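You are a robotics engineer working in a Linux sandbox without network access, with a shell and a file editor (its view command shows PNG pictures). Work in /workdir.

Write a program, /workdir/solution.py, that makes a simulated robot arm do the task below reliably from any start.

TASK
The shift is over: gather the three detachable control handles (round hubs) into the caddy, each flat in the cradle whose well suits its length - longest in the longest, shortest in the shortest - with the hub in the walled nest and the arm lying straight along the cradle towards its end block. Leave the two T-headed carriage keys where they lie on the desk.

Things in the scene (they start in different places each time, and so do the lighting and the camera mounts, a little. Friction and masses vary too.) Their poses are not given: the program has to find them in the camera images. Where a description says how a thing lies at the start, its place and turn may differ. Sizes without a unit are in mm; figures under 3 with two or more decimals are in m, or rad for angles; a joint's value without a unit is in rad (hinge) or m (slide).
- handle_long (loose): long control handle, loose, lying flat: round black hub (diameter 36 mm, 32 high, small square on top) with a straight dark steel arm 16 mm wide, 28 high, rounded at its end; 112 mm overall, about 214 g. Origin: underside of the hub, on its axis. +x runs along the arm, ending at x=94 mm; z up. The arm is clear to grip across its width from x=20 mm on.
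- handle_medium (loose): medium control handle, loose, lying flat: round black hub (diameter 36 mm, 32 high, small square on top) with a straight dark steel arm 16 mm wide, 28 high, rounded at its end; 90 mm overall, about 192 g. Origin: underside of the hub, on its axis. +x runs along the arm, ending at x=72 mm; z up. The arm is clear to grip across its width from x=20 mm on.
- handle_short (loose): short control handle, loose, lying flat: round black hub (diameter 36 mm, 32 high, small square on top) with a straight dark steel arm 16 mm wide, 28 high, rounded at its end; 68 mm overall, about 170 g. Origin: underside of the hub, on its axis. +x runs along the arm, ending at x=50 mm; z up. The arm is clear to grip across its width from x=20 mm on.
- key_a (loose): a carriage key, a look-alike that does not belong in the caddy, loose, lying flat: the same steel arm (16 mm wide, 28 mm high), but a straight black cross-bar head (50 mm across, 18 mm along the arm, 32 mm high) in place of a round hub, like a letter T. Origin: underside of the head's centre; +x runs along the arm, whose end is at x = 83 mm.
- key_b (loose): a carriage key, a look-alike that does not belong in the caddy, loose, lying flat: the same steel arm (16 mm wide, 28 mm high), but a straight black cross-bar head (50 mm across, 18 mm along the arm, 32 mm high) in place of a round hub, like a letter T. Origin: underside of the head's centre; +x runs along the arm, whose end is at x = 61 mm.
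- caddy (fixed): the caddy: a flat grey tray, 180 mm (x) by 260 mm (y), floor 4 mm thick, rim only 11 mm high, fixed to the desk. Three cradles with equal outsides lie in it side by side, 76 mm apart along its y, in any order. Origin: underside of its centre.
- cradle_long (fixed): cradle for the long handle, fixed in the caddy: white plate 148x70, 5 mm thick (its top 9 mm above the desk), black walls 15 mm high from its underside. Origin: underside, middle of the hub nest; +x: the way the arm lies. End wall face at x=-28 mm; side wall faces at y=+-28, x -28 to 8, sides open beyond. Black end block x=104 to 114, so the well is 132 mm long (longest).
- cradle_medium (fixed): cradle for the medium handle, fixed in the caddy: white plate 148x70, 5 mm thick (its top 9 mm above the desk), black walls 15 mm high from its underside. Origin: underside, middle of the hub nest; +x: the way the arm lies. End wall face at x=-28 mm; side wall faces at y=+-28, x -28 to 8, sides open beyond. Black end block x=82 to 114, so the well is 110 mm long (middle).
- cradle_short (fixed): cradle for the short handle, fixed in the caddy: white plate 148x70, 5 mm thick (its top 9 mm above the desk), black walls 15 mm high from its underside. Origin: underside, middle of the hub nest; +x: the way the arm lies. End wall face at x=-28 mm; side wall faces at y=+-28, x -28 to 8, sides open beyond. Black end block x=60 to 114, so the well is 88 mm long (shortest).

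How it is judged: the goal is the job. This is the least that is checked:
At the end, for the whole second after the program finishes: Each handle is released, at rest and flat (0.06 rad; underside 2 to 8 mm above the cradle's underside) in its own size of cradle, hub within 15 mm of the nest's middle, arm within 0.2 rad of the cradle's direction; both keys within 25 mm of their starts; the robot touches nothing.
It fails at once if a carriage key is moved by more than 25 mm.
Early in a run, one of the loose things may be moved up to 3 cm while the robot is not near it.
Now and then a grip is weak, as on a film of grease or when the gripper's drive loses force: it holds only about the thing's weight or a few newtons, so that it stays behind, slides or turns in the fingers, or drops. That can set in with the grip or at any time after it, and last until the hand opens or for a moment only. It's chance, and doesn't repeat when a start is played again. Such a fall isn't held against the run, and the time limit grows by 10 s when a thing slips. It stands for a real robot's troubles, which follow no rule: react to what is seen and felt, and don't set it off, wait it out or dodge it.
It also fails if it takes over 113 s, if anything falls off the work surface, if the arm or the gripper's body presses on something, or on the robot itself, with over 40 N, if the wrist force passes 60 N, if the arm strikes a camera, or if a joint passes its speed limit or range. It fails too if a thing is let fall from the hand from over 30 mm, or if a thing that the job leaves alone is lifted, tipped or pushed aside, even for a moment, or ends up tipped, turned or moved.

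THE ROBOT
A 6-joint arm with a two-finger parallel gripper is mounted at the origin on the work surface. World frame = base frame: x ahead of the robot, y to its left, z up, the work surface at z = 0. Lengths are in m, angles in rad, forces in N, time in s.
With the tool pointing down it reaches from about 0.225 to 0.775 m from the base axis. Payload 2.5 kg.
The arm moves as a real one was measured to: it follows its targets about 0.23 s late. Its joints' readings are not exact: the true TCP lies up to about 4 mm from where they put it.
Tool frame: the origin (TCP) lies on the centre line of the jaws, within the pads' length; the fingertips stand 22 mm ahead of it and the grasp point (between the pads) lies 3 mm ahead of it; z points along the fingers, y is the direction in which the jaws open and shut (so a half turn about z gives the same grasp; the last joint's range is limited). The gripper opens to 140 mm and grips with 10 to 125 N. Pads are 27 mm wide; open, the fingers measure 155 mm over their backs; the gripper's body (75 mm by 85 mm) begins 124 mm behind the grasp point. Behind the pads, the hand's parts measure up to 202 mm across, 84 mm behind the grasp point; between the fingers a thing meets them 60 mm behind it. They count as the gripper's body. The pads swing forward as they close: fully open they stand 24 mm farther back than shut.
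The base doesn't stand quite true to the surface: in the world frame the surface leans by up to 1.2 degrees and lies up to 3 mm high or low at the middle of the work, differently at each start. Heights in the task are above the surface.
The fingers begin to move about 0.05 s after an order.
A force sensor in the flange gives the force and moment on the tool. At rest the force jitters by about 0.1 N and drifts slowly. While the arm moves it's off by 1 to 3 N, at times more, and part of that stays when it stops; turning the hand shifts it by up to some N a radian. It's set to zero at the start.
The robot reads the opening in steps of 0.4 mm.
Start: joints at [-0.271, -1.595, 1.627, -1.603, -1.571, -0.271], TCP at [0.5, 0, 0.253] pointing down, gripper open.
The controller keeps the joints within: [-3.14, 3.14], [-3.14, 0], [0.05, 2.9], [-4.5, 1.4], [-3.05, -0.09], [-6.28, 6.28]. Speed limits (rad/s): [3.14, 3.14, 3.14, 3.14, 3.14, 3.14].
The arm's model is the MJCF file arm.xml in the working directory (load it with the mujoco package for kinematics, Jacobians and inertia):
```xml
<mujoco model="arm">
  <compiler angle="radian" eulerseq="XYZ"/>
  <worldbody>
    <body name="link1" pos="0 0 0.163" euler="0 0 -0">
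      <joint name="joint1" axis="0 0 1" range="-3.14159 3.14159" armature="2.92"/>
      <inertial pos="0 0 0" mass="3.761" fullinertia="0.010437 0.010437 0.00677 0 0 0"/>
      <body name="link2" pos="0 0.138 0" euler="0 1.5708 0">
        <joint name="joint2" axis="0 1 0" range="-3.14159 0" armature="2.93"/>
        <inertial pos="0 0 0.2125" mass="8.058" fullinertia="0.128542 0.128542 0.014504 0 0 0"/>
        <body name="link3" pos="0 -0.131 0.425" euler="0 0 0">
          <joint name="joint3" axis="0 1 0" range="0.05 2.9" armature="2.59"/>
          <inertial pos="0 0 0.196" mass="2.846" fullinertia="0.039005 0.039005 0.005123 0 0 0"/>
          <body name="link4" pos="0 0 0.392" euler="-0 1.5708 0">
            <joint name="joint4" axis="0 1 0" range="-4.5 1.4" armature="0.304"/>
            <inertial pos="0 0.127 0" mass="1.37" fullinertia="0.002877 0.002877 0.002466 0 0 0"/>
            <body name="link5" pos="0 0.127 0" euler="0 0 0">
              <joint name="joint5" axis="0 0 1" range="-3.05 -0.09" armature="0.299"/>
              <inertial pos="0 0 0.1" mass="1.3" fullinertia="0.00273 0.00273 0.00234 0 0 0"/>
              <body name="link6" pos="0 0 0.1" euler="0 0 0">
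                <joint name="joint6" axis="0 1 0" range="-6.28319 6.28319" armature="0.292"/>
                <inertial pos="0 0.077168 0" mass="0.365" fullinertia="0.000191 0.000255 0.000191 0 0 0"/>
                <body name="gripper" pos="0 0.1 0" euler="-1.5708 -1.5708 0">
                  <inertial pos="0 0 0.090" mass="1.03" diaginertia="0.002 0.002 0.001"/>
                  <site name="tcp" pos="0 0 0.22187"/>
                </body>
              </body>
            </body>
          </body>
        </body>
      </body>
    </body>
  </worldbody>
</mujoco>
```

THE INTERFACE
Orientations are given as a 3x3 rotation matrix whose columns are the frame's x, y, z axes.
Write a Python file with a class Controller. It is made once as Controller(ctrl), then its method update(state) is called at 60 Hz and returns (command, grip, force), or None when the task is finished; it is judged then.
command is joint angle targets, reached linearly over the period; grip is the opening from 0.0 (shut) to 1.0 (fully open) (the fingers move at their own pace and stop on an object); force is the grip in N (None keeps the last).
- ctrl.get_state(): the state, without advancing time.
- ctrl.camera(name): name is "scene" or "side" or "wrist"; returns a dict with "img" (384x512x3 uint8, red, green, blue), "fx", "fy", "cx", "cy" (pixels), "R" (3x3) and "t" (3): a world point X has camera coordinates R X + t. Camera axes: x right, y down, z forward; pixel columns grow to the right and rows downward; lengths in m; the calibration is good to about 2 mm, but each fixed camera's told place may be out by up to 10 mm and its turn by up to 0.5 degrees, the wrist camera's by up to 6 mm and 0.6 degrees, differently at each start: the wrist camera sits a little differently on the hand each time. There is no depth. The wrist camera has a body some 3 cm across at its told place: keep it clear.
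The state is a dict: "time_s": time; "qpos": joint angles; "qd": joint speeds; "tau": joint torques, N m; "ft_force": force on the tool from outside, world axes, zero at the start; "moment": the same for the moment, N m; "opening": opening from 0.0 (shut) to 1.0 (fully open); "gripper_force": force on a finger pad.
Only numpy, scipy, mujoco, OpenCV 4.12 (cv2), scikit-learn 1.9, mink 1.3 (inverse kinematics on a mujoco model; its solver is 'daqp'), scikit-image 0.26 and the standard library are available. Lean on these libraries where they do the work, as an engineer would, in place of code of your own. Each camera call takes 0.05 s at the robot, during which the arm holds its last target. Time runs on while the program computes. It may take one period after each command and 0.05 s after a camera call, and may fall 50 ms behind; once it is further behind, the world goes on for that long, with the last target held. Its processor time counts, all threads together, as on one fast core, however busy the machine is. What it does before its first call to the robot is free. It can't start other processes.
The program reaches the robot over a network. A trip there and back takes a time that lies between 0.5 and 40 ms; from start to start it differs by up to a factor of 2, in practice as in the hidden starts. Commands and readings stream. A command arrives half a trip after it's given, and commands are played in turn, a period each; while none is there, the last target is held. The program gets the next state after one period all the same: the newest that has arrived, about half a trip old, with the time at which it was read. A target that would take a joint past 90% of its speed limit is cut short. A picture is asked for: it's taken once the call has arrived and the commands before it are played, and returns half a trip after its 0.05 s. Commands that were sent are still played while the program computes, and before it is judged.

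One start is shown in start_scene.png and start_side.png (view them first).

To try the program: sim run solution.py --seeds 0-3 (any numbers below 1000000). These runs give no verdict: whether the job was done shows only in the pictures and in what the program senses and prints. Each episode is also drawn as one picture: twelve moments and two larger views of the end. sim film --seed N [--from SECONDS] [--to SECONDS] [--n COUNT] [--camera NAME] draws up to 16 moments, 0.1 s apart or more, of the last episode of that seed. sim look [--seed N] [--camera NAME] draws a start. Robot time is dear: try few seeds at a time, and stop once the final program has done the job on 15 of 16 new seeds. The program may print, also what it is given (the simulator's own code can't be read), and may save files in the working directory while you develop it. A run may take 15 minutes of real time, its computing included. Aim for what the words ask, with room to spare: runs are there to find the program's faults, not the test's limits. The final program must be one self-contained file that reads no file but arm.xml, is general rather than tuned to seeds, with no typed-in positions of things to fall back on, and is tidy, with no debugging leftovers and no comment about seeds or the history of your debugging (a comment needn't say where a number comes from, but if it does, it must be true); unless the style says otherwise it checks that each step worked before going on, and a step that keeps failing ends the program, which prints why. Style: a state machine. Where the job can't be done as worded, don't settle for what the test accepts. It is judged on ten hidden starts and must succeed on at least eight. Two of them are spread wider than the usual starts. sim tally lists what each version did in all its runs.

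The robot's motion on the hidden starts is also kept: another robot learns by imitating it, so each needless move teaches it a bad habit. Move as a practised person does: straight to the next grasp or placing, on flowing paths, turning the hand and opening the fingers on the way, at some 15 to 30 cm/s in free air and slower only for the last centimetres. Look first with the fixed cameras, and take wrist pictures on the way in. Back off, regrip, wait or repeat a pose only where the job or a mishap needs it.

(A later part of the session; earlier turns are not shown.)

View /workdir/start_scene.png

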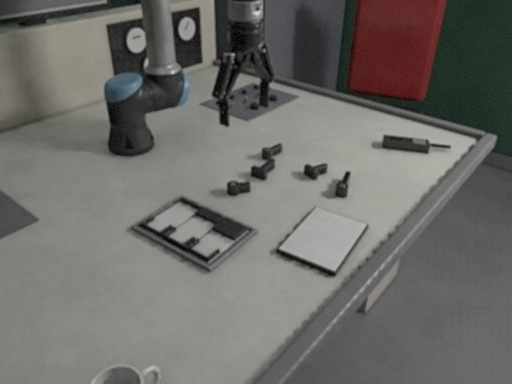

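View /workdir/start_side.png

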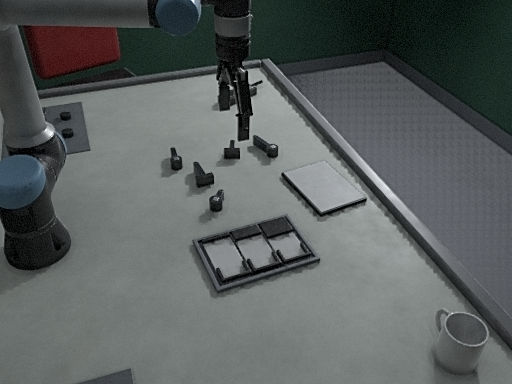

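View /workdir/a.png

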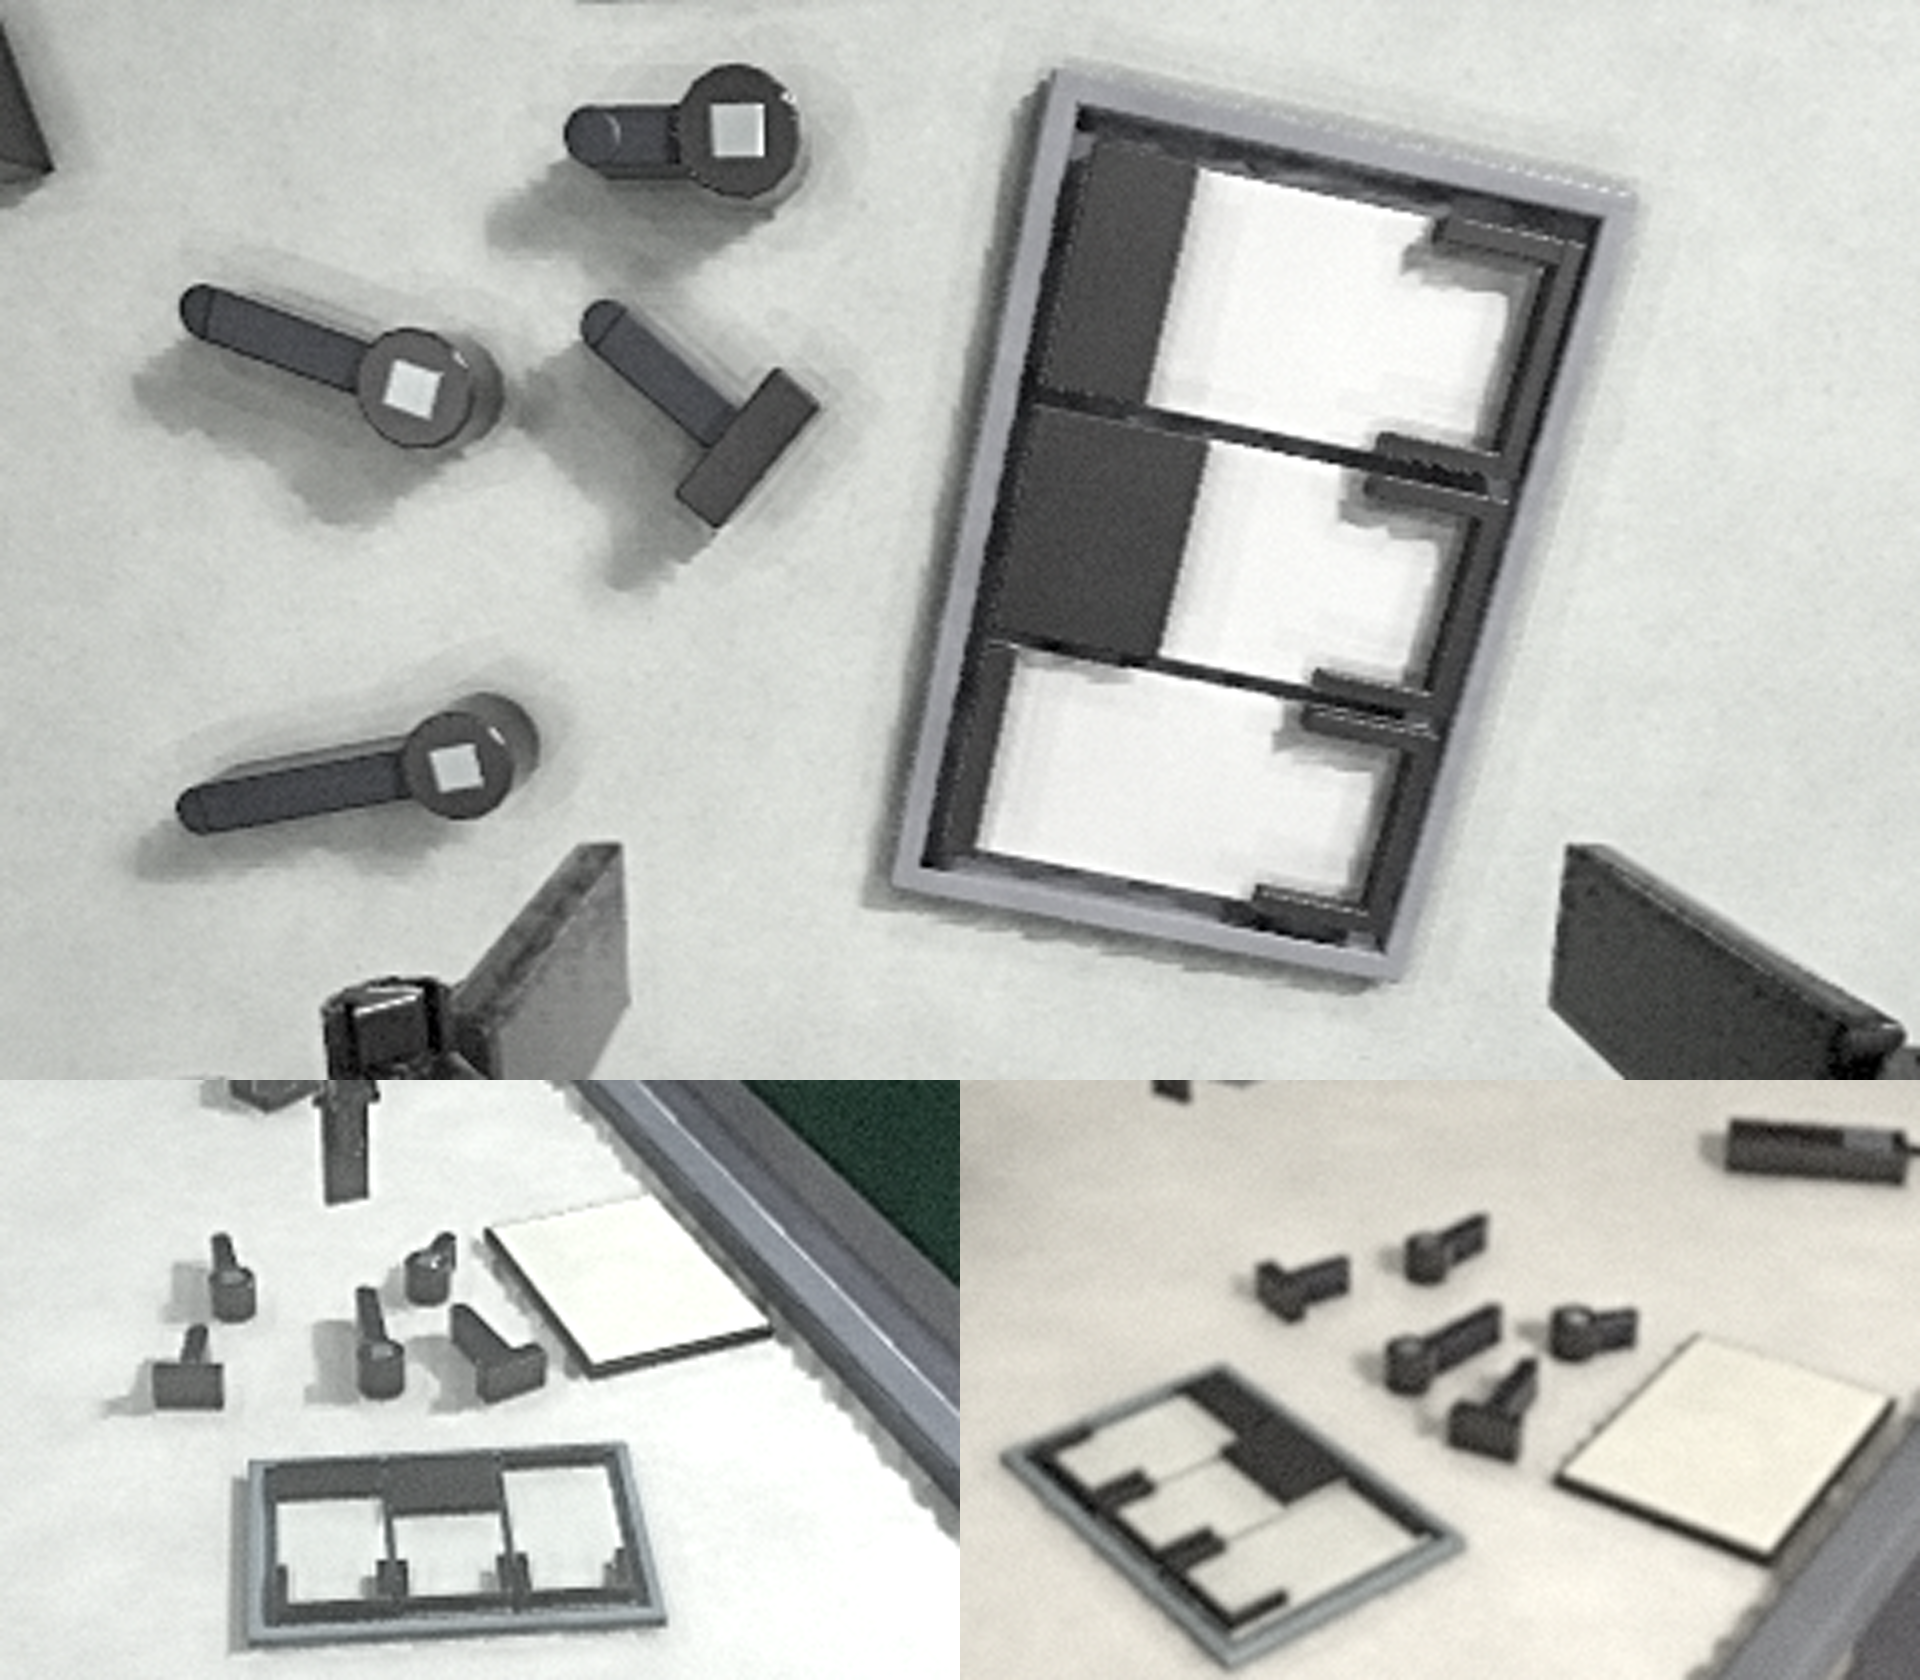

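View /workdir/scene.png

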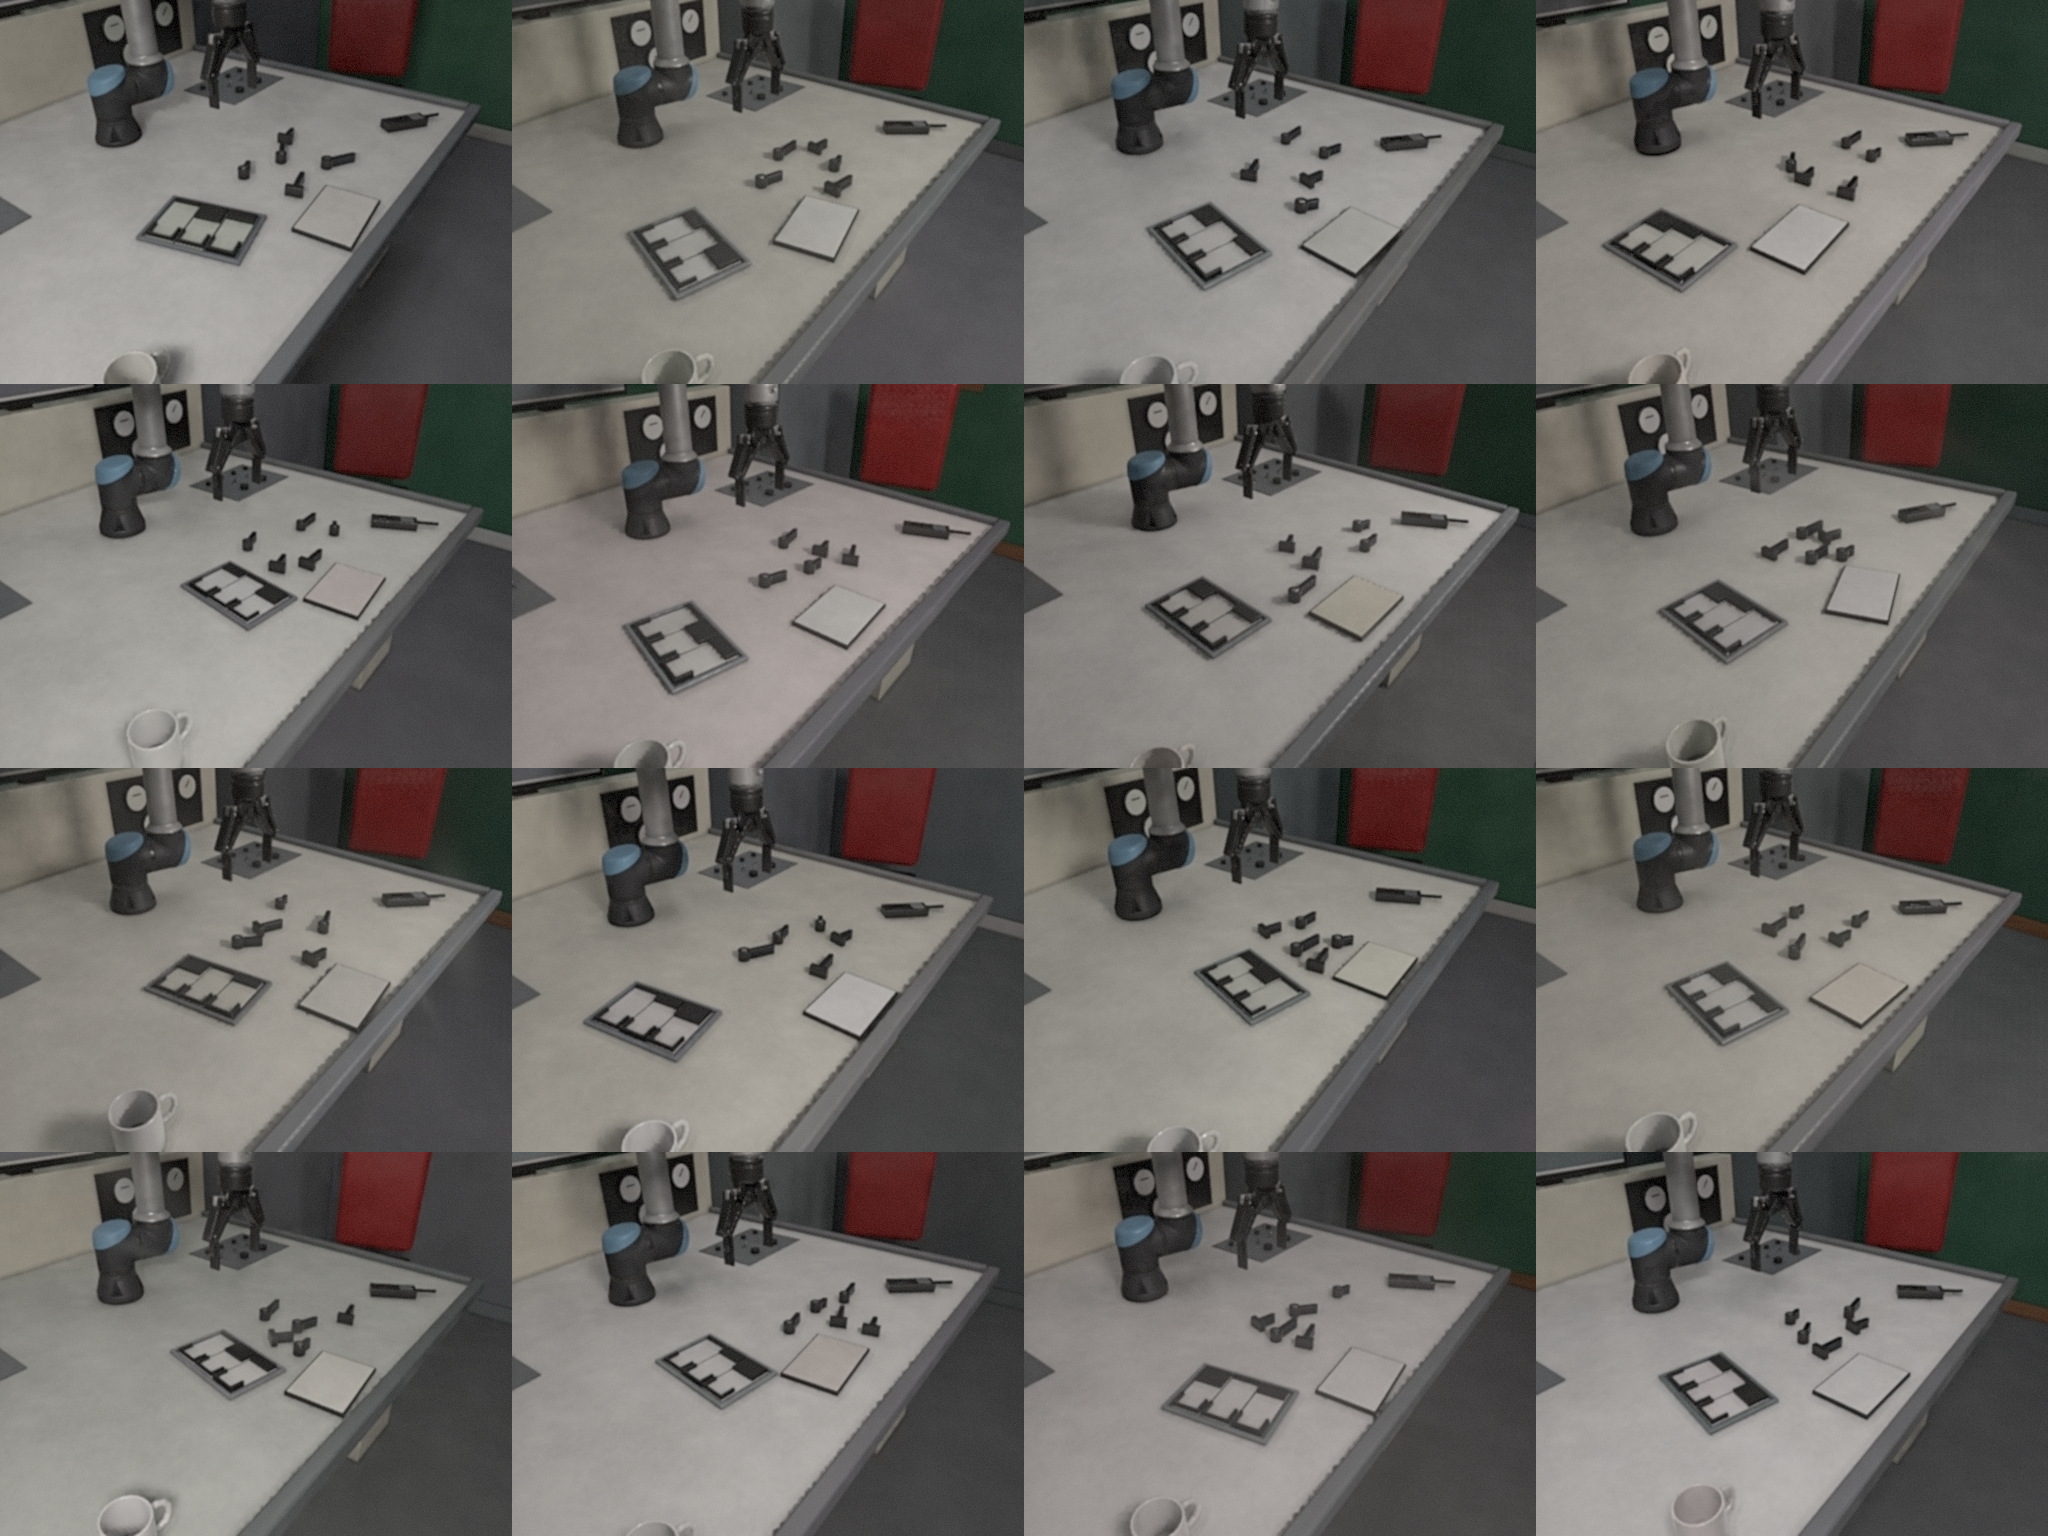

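```bash
cd /workdir; cat > fly.py <<'E'
import pickle,numpy as np,mujoco
from scipy.spatial.transform import Rotation as Ro
class Controller:
    def __init__(s,ctrl):
        s.c=ctrl; s.m=mujoco.MjModel.from_xml_path('arm.xml'); s.d=mujoco.MjData(s.m); s.g=None; s.log=[]; s.pics=[]
    def fk(s,q):
        s.d.qpos[:]=q; mujoco.mj_kinematics(s.m,s.d); mujoco.mj_comPos(s.m,s.d); return s.d.site_xpos[0].copy(), s.d.site_xmat[0].reshape(3,3).copy()
    def ik(s,p,R):
        q=s.q.copy()
        for _ in range(3):
            a,B=s.fk(q); J=np.zeros((6,6)); mujoco.mj_jacSite(s.m,s.d,J[:3],J[3:],0)
            q+=np.linalg.solve(J,np.r_[p-a,Ro.from_matrix(R@B.T).as_rotvec()])
        s.q=q; return q
    def pic(s):
        c=s.c.camera('wrist'); c['before']=s.st; c['after']=s.c.get_state(); s.pics.append(c)
    def move(s,g,T,grip,pics=()):
        a=s.x.copy(); n=int(T*60)
        for i in range(1,n+1):
            u=i/n; s.x=a+(np.array(g)-a)*u**3*(10-15*u+6*u*u)
            if i in [int(p*n) for p in pics]: s.pic()
            yield s.ik(s.x[:3],Ro.from_euler('z',s.x[3]).as_matrix()@s.R0),grip,40
    def run(s):
        s.q=s.st['qpos'].copy(); p,s.R0=s.fk(s.q); print(p,s.R0.round(3)); s.x=np.r_[p,0]
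        s.pic()
        yield from s.move([.5,.1,.14,-1.57],1.4,.33,(.5,.8,1))
        yield from s.move(s.x,.7,.33,(1,))
        yield from s.move([.5,.1,.09,-1.57],.6,.22,(.8,))
        yield from s.move(s.x,.6,.22,(1,))
        yield from s.move([.5,-.15,.12,-1.57],1.4,.114,(.4,.6,.8,1))
        yield from s.move(s.x,.7,.114,(1,))
        yield from s.move(s.x,.7,.6,(1,))
        yield from s.move(s.x,1,.0,(1,))
    def update(s,st):
        s.st=st
        if s.g is None: s.g=s.run()
        o=next(s.g,None)
        if o is None: pickle.dump((s.log,s.pics),open('/workdir/data/fly.pk','wb')); return None
        s.log.append((st,o,s.x.copy(),s.fk(st['qpos'])[0])); return o
E
sim run fly.py --seeds 12; python -c "
import cv2,numpy as np,pickle
L,P=pickle.load(open('data/fly.pk','rb'))
im=[p['img'][...,::-1] for p in P];im+=[im[0]*0]*(16-len(im))
cv2.imwrite('a.png',np.vstack([np.hstack(im[i:i+4]) for i in range(0,16,4)]))
for p in P: print(p['before']['time_s'],p['after']['time_s'],p['after']['opening'],(-p['R'].T@p['t']).round(4))
for st,o,x,p in L[::6]: print(round(st['time_s'],3),x[:3].round(4),p.round(4),round(st['opening'],3),st['ft_force'].round(1),st['moment'].round(2))
"; python -c "import matplotlib"
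```

View /workdir/a.png

```text
seed 12: ran (9.75 s)
  peaks (forces smoothed over 0.04 s; joint_speed as a share of its limit): {'wrist_N': 1.41, 'joint_speed': 0.61}
  printed:
    [5.00007579e-01 6.09481460e-06 2.53192724e-01] [[ 1.  0. -0.]
     [ 0. -1. -0.]
     [-0.  0. -1.]]
seed 12 drawn, picture: /workdir/pics/film_17_12.png
1 run
0.0 0.075 0.999 [0.5752 0.0234 0.4551]
0.7583 0.8583 0.3294 [0.5789 0.0183 0.4298]
1.275 1.3667 0.3294 [0.5534 0.014  0.3731]
1.65 1.7417 0.3294 [0.529  0.0221 0.3471]
2.4417 2.5333 0.3294 [0.5234 0.0249 0.3419]
3.0 3.1 0.2187 [0.5237 0.0248 0.324 ]
3.8333 3.9333 0.2187 [0.5234 0.0249 0.292 ]
4.4833 4.575 0.1134 [5.237e-01 4.000e-04 2.948e-01]
4.8583 4.95 0.1134 [ 0.5244 -0.0721  0.3035]
5.2333 5.325 0.1134 [ 0.5244 -0.1597  0.3141]
5.6083 5.7083 0.1134 [ 0.5237 -0.2137  0.3205]
6.4083 6.5083 0.1134 [ 0.5234 -0.2251  0.3219]
7.2083 7.3 0.5993999999999999 [ 0.5234 -0.2251  0.3219]
8.3 8.3917 0.0 [ 0.5234 -0.2251  0.3219]
0.0 [0.5    0.     0.2532] [0.5    0.     0.2532] 0.999 [0. 0. 0.] [-0.01 -0.01 -0.01]
0.175 [0.5    0.0005 0.2526] [0.5    0.     0.2532] 0.994 [ 0.1 -0.   0. ] [ 0.   -0.03  0.  ]
0.275 [0.5    0.0029 0.2499] [5.000e-01 1.000e-04 2.532e-01] 0.826 [-0.1 -0.2 -0.4] [-0.01 -0.01  0.01]
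0.375 [0.5    0.008  0.2441] [5.000e-01 4.000e-04 2.527e-01] 0.648 [ 0.1  0.1 -0.3] [-0.03 -0.03  0.02]
0.475 [0.5    0.016  0.2351] [0.5001 0.002  0.2509] 0.467 [-0.6 -0.8  0.3] [-0.04 -0.03  0.02]
0.575 [0.5    0.0266 0.2231] [0.5001 0.0055 0.2469] 0.332 [-1.2 -0.4 -0.1] [-0.04 -0.02  0.03]
0.675 [0.5    0.0389 0.2091] [0.5002 0.0114 0.2402] 0.329 [-0.5  0.3  0.2] [-0.07 -0.01  0.02]
0.875 [0.5    0.0522 0.1941] [0.5005 0.0303 0.2188] 0.329 [ 0.4  1.3 -0.4] [ 0.03 -0.02  0.02]
0.975 [0.5    0.0653 0.1792] [0.5003 0.0392 0.2087] 0.329 [-0.6  1.1 -0.1] [-0.02 -0.    0.03]
1.075 [0.5    0.0772 0.1658] [0.5004 0.0471 0.1999] 0.329 [-0.5  0.5  0.2] [-0.07 -0.02  0.03]
1.175 [0.5    0.087  0.1547] [0.5005 0.057  0.1885] 0.329 [-0.7  1.2 -0.3] [-0.06 -0.02  0.04]
1.275 [0.5    0.094  0.1468] [0.5005 0.0679 0.1762] 0.329 [ 0.6  1.5 -0.2] [-0.03  0.    0.04]
1.467 [0.5    0.0982 0.1421] [0.5002 0.0852 0.1566] 0.329 [ 0.6  2.  -0.2] [0.01 0.04 0.04]
1.567 [0.5    0.0998 0.1402] [0.5002 0.0904 0.1508] 0.329 [-0.1  1.1  0.3] [-0.03 -0.01  0.03]
1.758 [0.5  0.1  0.14] [0.5    0.0971 0.1432] 0.329 [-0.2  1.3 -0.4] [-0.04  0.01  0.04]
1.858 [0.5  0.1  0.14] [0.5    0.0987 0.1414] 0.329 [0.4 1.  0.3] [-0.03  0.01  0.04]
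1.958 [0.5  0.1  0.14] [0.5    0.0994 0.1406] 0.329 [0.3 1.3 0.2] [-0.05  0.01  0.05]
2.058 [0.5  0.1  0.14] [0.5    0.0998 0.1403] 0.329 [0.6 1.4 0.2] [-0.06  0.02  0.05]
2.158 [0.5  0.1  0.14] [0.5    0.0999 0.1401] 0.329 [ 0.5  1.3 -0.1] [-0.06  0.02  0.05]
2.258 [0.5  0.1  0.14] [0.5    0.1    0.1401] 0.329 [0.3 1.5 0.4] [-0.07  0.01  0.05]
2.358 [0.5  0.1  0.14] [0.5  0.1  0.14] 0.329 [0.3 1.4 0.2] [-0.06 -0.01  0.05]
2.55 [0.5  0.1  0.14] [0.5  0.1  0.14] 0.329 [0.1 1.5 0.3] [-0.07 -0.    0.05]
2.65 [0.5    0.1    0.1373] [0.5  0.1  0.14] 0.324 [0.2 1.4 0.3] [-0.07  0.    0.05]
2.75 [0.5    0.1    0.1274] [0.5    0.1    0.1399] 0.221 [0.3 1.4 0.4] [-0.05  0.01  0.04]
2.85 [0.5    0.1    0.1124] [0.5001 0.1    0.1379] 0.219 [0.6 1.7 0.7] [-0.06  0.01  0.05]
2.95 [0.5    0.1    0.0985] [0.5003 0.1    0.1317] 0.219 [0.4 1.6 0.2] [-0.08  0.03  0.06]
3.15 [0.5    0.1    0.0911] [0.5002 0.1    0.1094] 0.219 [-0.2  1.3 -0.7] [-0.06  0.02  0.06]
3.25 [0.5  0.1  0.09] [0.5001 0.1    0.1016] 0.219 [ 0.4  1.5 -0.1] [-0.07 -0.    0.05]
3.35 [0.5  0.1  0.09] [0.5   0.1   0.096] 0.219 [0.5 1.5 0.1] [-0.05 -0.    0.05]
3.45 [0.5  0.1  0.09] [0.5    0.1    0.0928] 0.219 [0.3 1.2 0.3] [-0.07  0.    0.06]
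3.55 [0.5  0.1  0.09] [0.5    0.1    0.0912] 0.219 [-0.   2.1  0.2] [-0.07 -0.    0.06]
3.65 [0.5  0.1  0.09] [0.5    0.1    0.0905] 0.219 [0.5 1.7 0.4] [-0.07  0.01  0.07]
3.75 [0.5  0.1  0.09] [0.5    0.1    0.0902] 0.219 [ 0.5  1.8 -0.1] [-0.08  0.02  0.07]
3.95 [0.5  0.1  0.09] [0.5  0.1  0.09] 0.219 [0.7 1.8 0.1] [-0.08  0.02  0.08]
4.05 [0.5    0.0987 0.0902] [0.5  0.1  0.09] 0.213 [0.3 1.9 0.2] [-0.08  0.02  0.07]
4.15 [0.5    0.0928 0.0909] [0.5    0.0999 0.09  ] 0.113 [ 0.3  1.8 -0.1] [-0.06  0.03  0.07]
4.25 [0.5    0.08   0.0924] [0.5    0.0989 0.0901] 0.113 [ 0.7  2.7 -0.1] [-0.02  0.02  0.06]
4.35 [0.5    0.06   0.0948] [0.5    0.095  0.0906] 0.113 [ 0.6  2.9 -0.7] [0.03 0.01 0.07]
4.45 [0.5    0.0336 0.098 ] [0.5001 0.0861 0.0917] 0.113 [0.5 2.7 0.3] [0.05 0.02 0.06]
4.642 [0.5    0.0026 0.1017] [0.5005 0.0539 0.0955] 0.113 [ 0.4  0.9 -0.4] [-0.23  0.02  0.07]
4.742 [ 0.5    -0.0306  0.1057] [0.5005 0.0384 0.0974] 0.113 [ 0.1  2.7 -0.1] [0.05 0.02 0.07]
4.842 [ 0.5    -0.0633  0.1096] [0.5007 0.018  0.0999] 0.113 [-0.1  2.2  0.4] [0.06 0.01 0.05]
5.033 [ 0.5    -0.093   0.1132] [ 0.5012 -0.033   0.106 ] 0.113 [0.3 0.3 0.4] [-0.31  0.    0.06]
5.133 [ 0.5    -0.1174  0.1161] [ 0.5009 -0.0529  0.1083] 0.113 [-0.3  2.  -0.4] [-0.01  0.03  0.07]
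5.233 [ 0.5    -0.1351  0.1182] [ 0.5009 -0.0749  0.111 ] 0.113 [-0.1  2.5  0.2] [-0.06  0.01  0.06]
5.425 [ 0.5    -0.1454  0.1195] [ 0.5007 -0.1142  0.1157] 0.113 [-0.2  1.1 -0.5] [-0.23 -0.    0.07]
5.525 [ 0.5    -0.1495  0.1199] [ 0.5004 -0.1265  0.1172] 0.113 [0.5 1.8 0. ] [-0.1   0.02  0.07]
5.725 [ 0.5  -0.15  0.12] [ 0.5002 -0.1434  0.1192] 0.113 [ 0.1  1.4 -0. ] [-0.15  0.02  0.07]
5.825 [ 0.5  -0.15  0.12] [ 0.5001 -0.147   0.1196] 0.113 [0.5 1.4 0.4] [-0.12  0.02  0.06]
5.925 [ 0.5  -0.15  0.12] [ 0.5001 -0.1487  0.1198] 0.113 [0.7 1.7 0.3] [-0.1   0.02  0.06]
6.025 [ 0.5  -0.15  0.12] [ 0.5    -0.1494  0.1199] 0.113 [0.4 1.8 0.2] [-0.09  0.03  0.07]
6.125 [ 0.5  -0.15  0.12] [ 0.5    -0.1498  0.12  ] 0.113 [0.9 1.8 0.2] [-0.09  0.03  0.07]
6.225 [ 0.5  -0.15  0.12] [ 0.5    -0.1499  0.12  ] 0.113 [0.6 1.8 0.1] [-0.09  0.02  0.07]
6.325 [ 0.5  -0.15  0.12] [ 0.5  -0.15  0.12] 0.113 [0.8 1.7 0.1] [-0.08  0.02  0.07]
6.525 [ 0.5  -0.15  0.12] [ 0.5  -0.15  0.12] 0.113 [0.7 1.7 0.2] [-0.09  0.03  0.06]
6.625 [ 0.5  -0.15  0.12] [ 0.5  -0.15  0.12] 0.121 [ 0.8  1.6 -0.1] [-0.07  0.03  0.06]
6.725 [ 0.5  -0.15  0.12] [ 0.5  -0.15  0.12] 0.289 [0.8 1.5 0. ] [-0.07  0.03  0.08]
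6.825 [ 0.5  -0.15  0.12] [ 0.5  -0.15  0.12] 0.467 [0.6 1.7 0.2] [-0.08  0.03  0.08]
6.925 [ 0.5  -0.15  0.12] [ 0.5  -0.15  0.12] 0.599 [0.9 1.6 0.2] [-0.08  0.02  0.07]
7.025 [ 0.5  -0.15  0.12] [ 0.5  -0.15  0.12] 0.599 [0.7 1.8 0.4] [-0.08  0.03  0.07]
7.125 [ 0.5  -0.15  0.12] [ 0.5  -0.15  0.12] 0.599 [0.8 1.9 0.3] [-0.08  0.02  0.07]
7.317 [ 0.5  -0.15  0.12] [ 0.5  -0.15  0.12] 0.599 [0.7 2.  0.3] [-0.08  0.02  0.07]
7.417 [ 0.5  -0.15  0.12] [ 0.5  -0.15  0.12] 0.594 [1.  1.6 0.1] [-0.08  0.02  0.07]
7.517 [ 0.5  -0.15  0.12] [ 0.5  -0.15  0.12] 0.427 [0.8 1.6 0.3] [-0.08  0.02  0.07]
7.617 [ 0.5  -0.15  0.12] [ 0.5  -0.15  0.12] 0.246 [0.7 1.8 0.1] [-0.08  0.03  0.07]
7.717 [ 0.5  -0.15  0.12] [ 0.5  -0.15  0.12] 0.067 [0.7 1.9 0.4] [-0.08  0.03  0.06]
7.817 [ 0.5  -0.15  0.12] [ 0.5  -0.15  0.12] 0.0 [0.8 1.9 0.3] [-0.08  0.02  0.06]
7.917 [ 0.5  -0.15  0.12] [ 0.5  -0.15  0.12] 0.0 [0.5 1.6 0.3] [-0.09  0.03  0.07]
8.017 [ 0.5  -0.15  0.12] [ 0.5  -0.15  0.12] 0.0 [0.9 1.5 0.2] [-0.08  0.03  0.07]
8.117 [ 0.5  -0.15  0.12] [ 0.5  -0.15  0.12] 0.0 [0.9 1.6 0.4] [-0.08  0.03  0.07]
8.217 [ 0.5  -0.15  0.12] [ 0.5  -0.15  0.12] 0.0 [1.  1.7 0.2] [-0.08  0.02  0.07]
Traceback (most recent call last):
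  File "<string>", line 1, in <module>
    import matplotlib
ModuleNotFoundError: No module named 'matplotlib'
```

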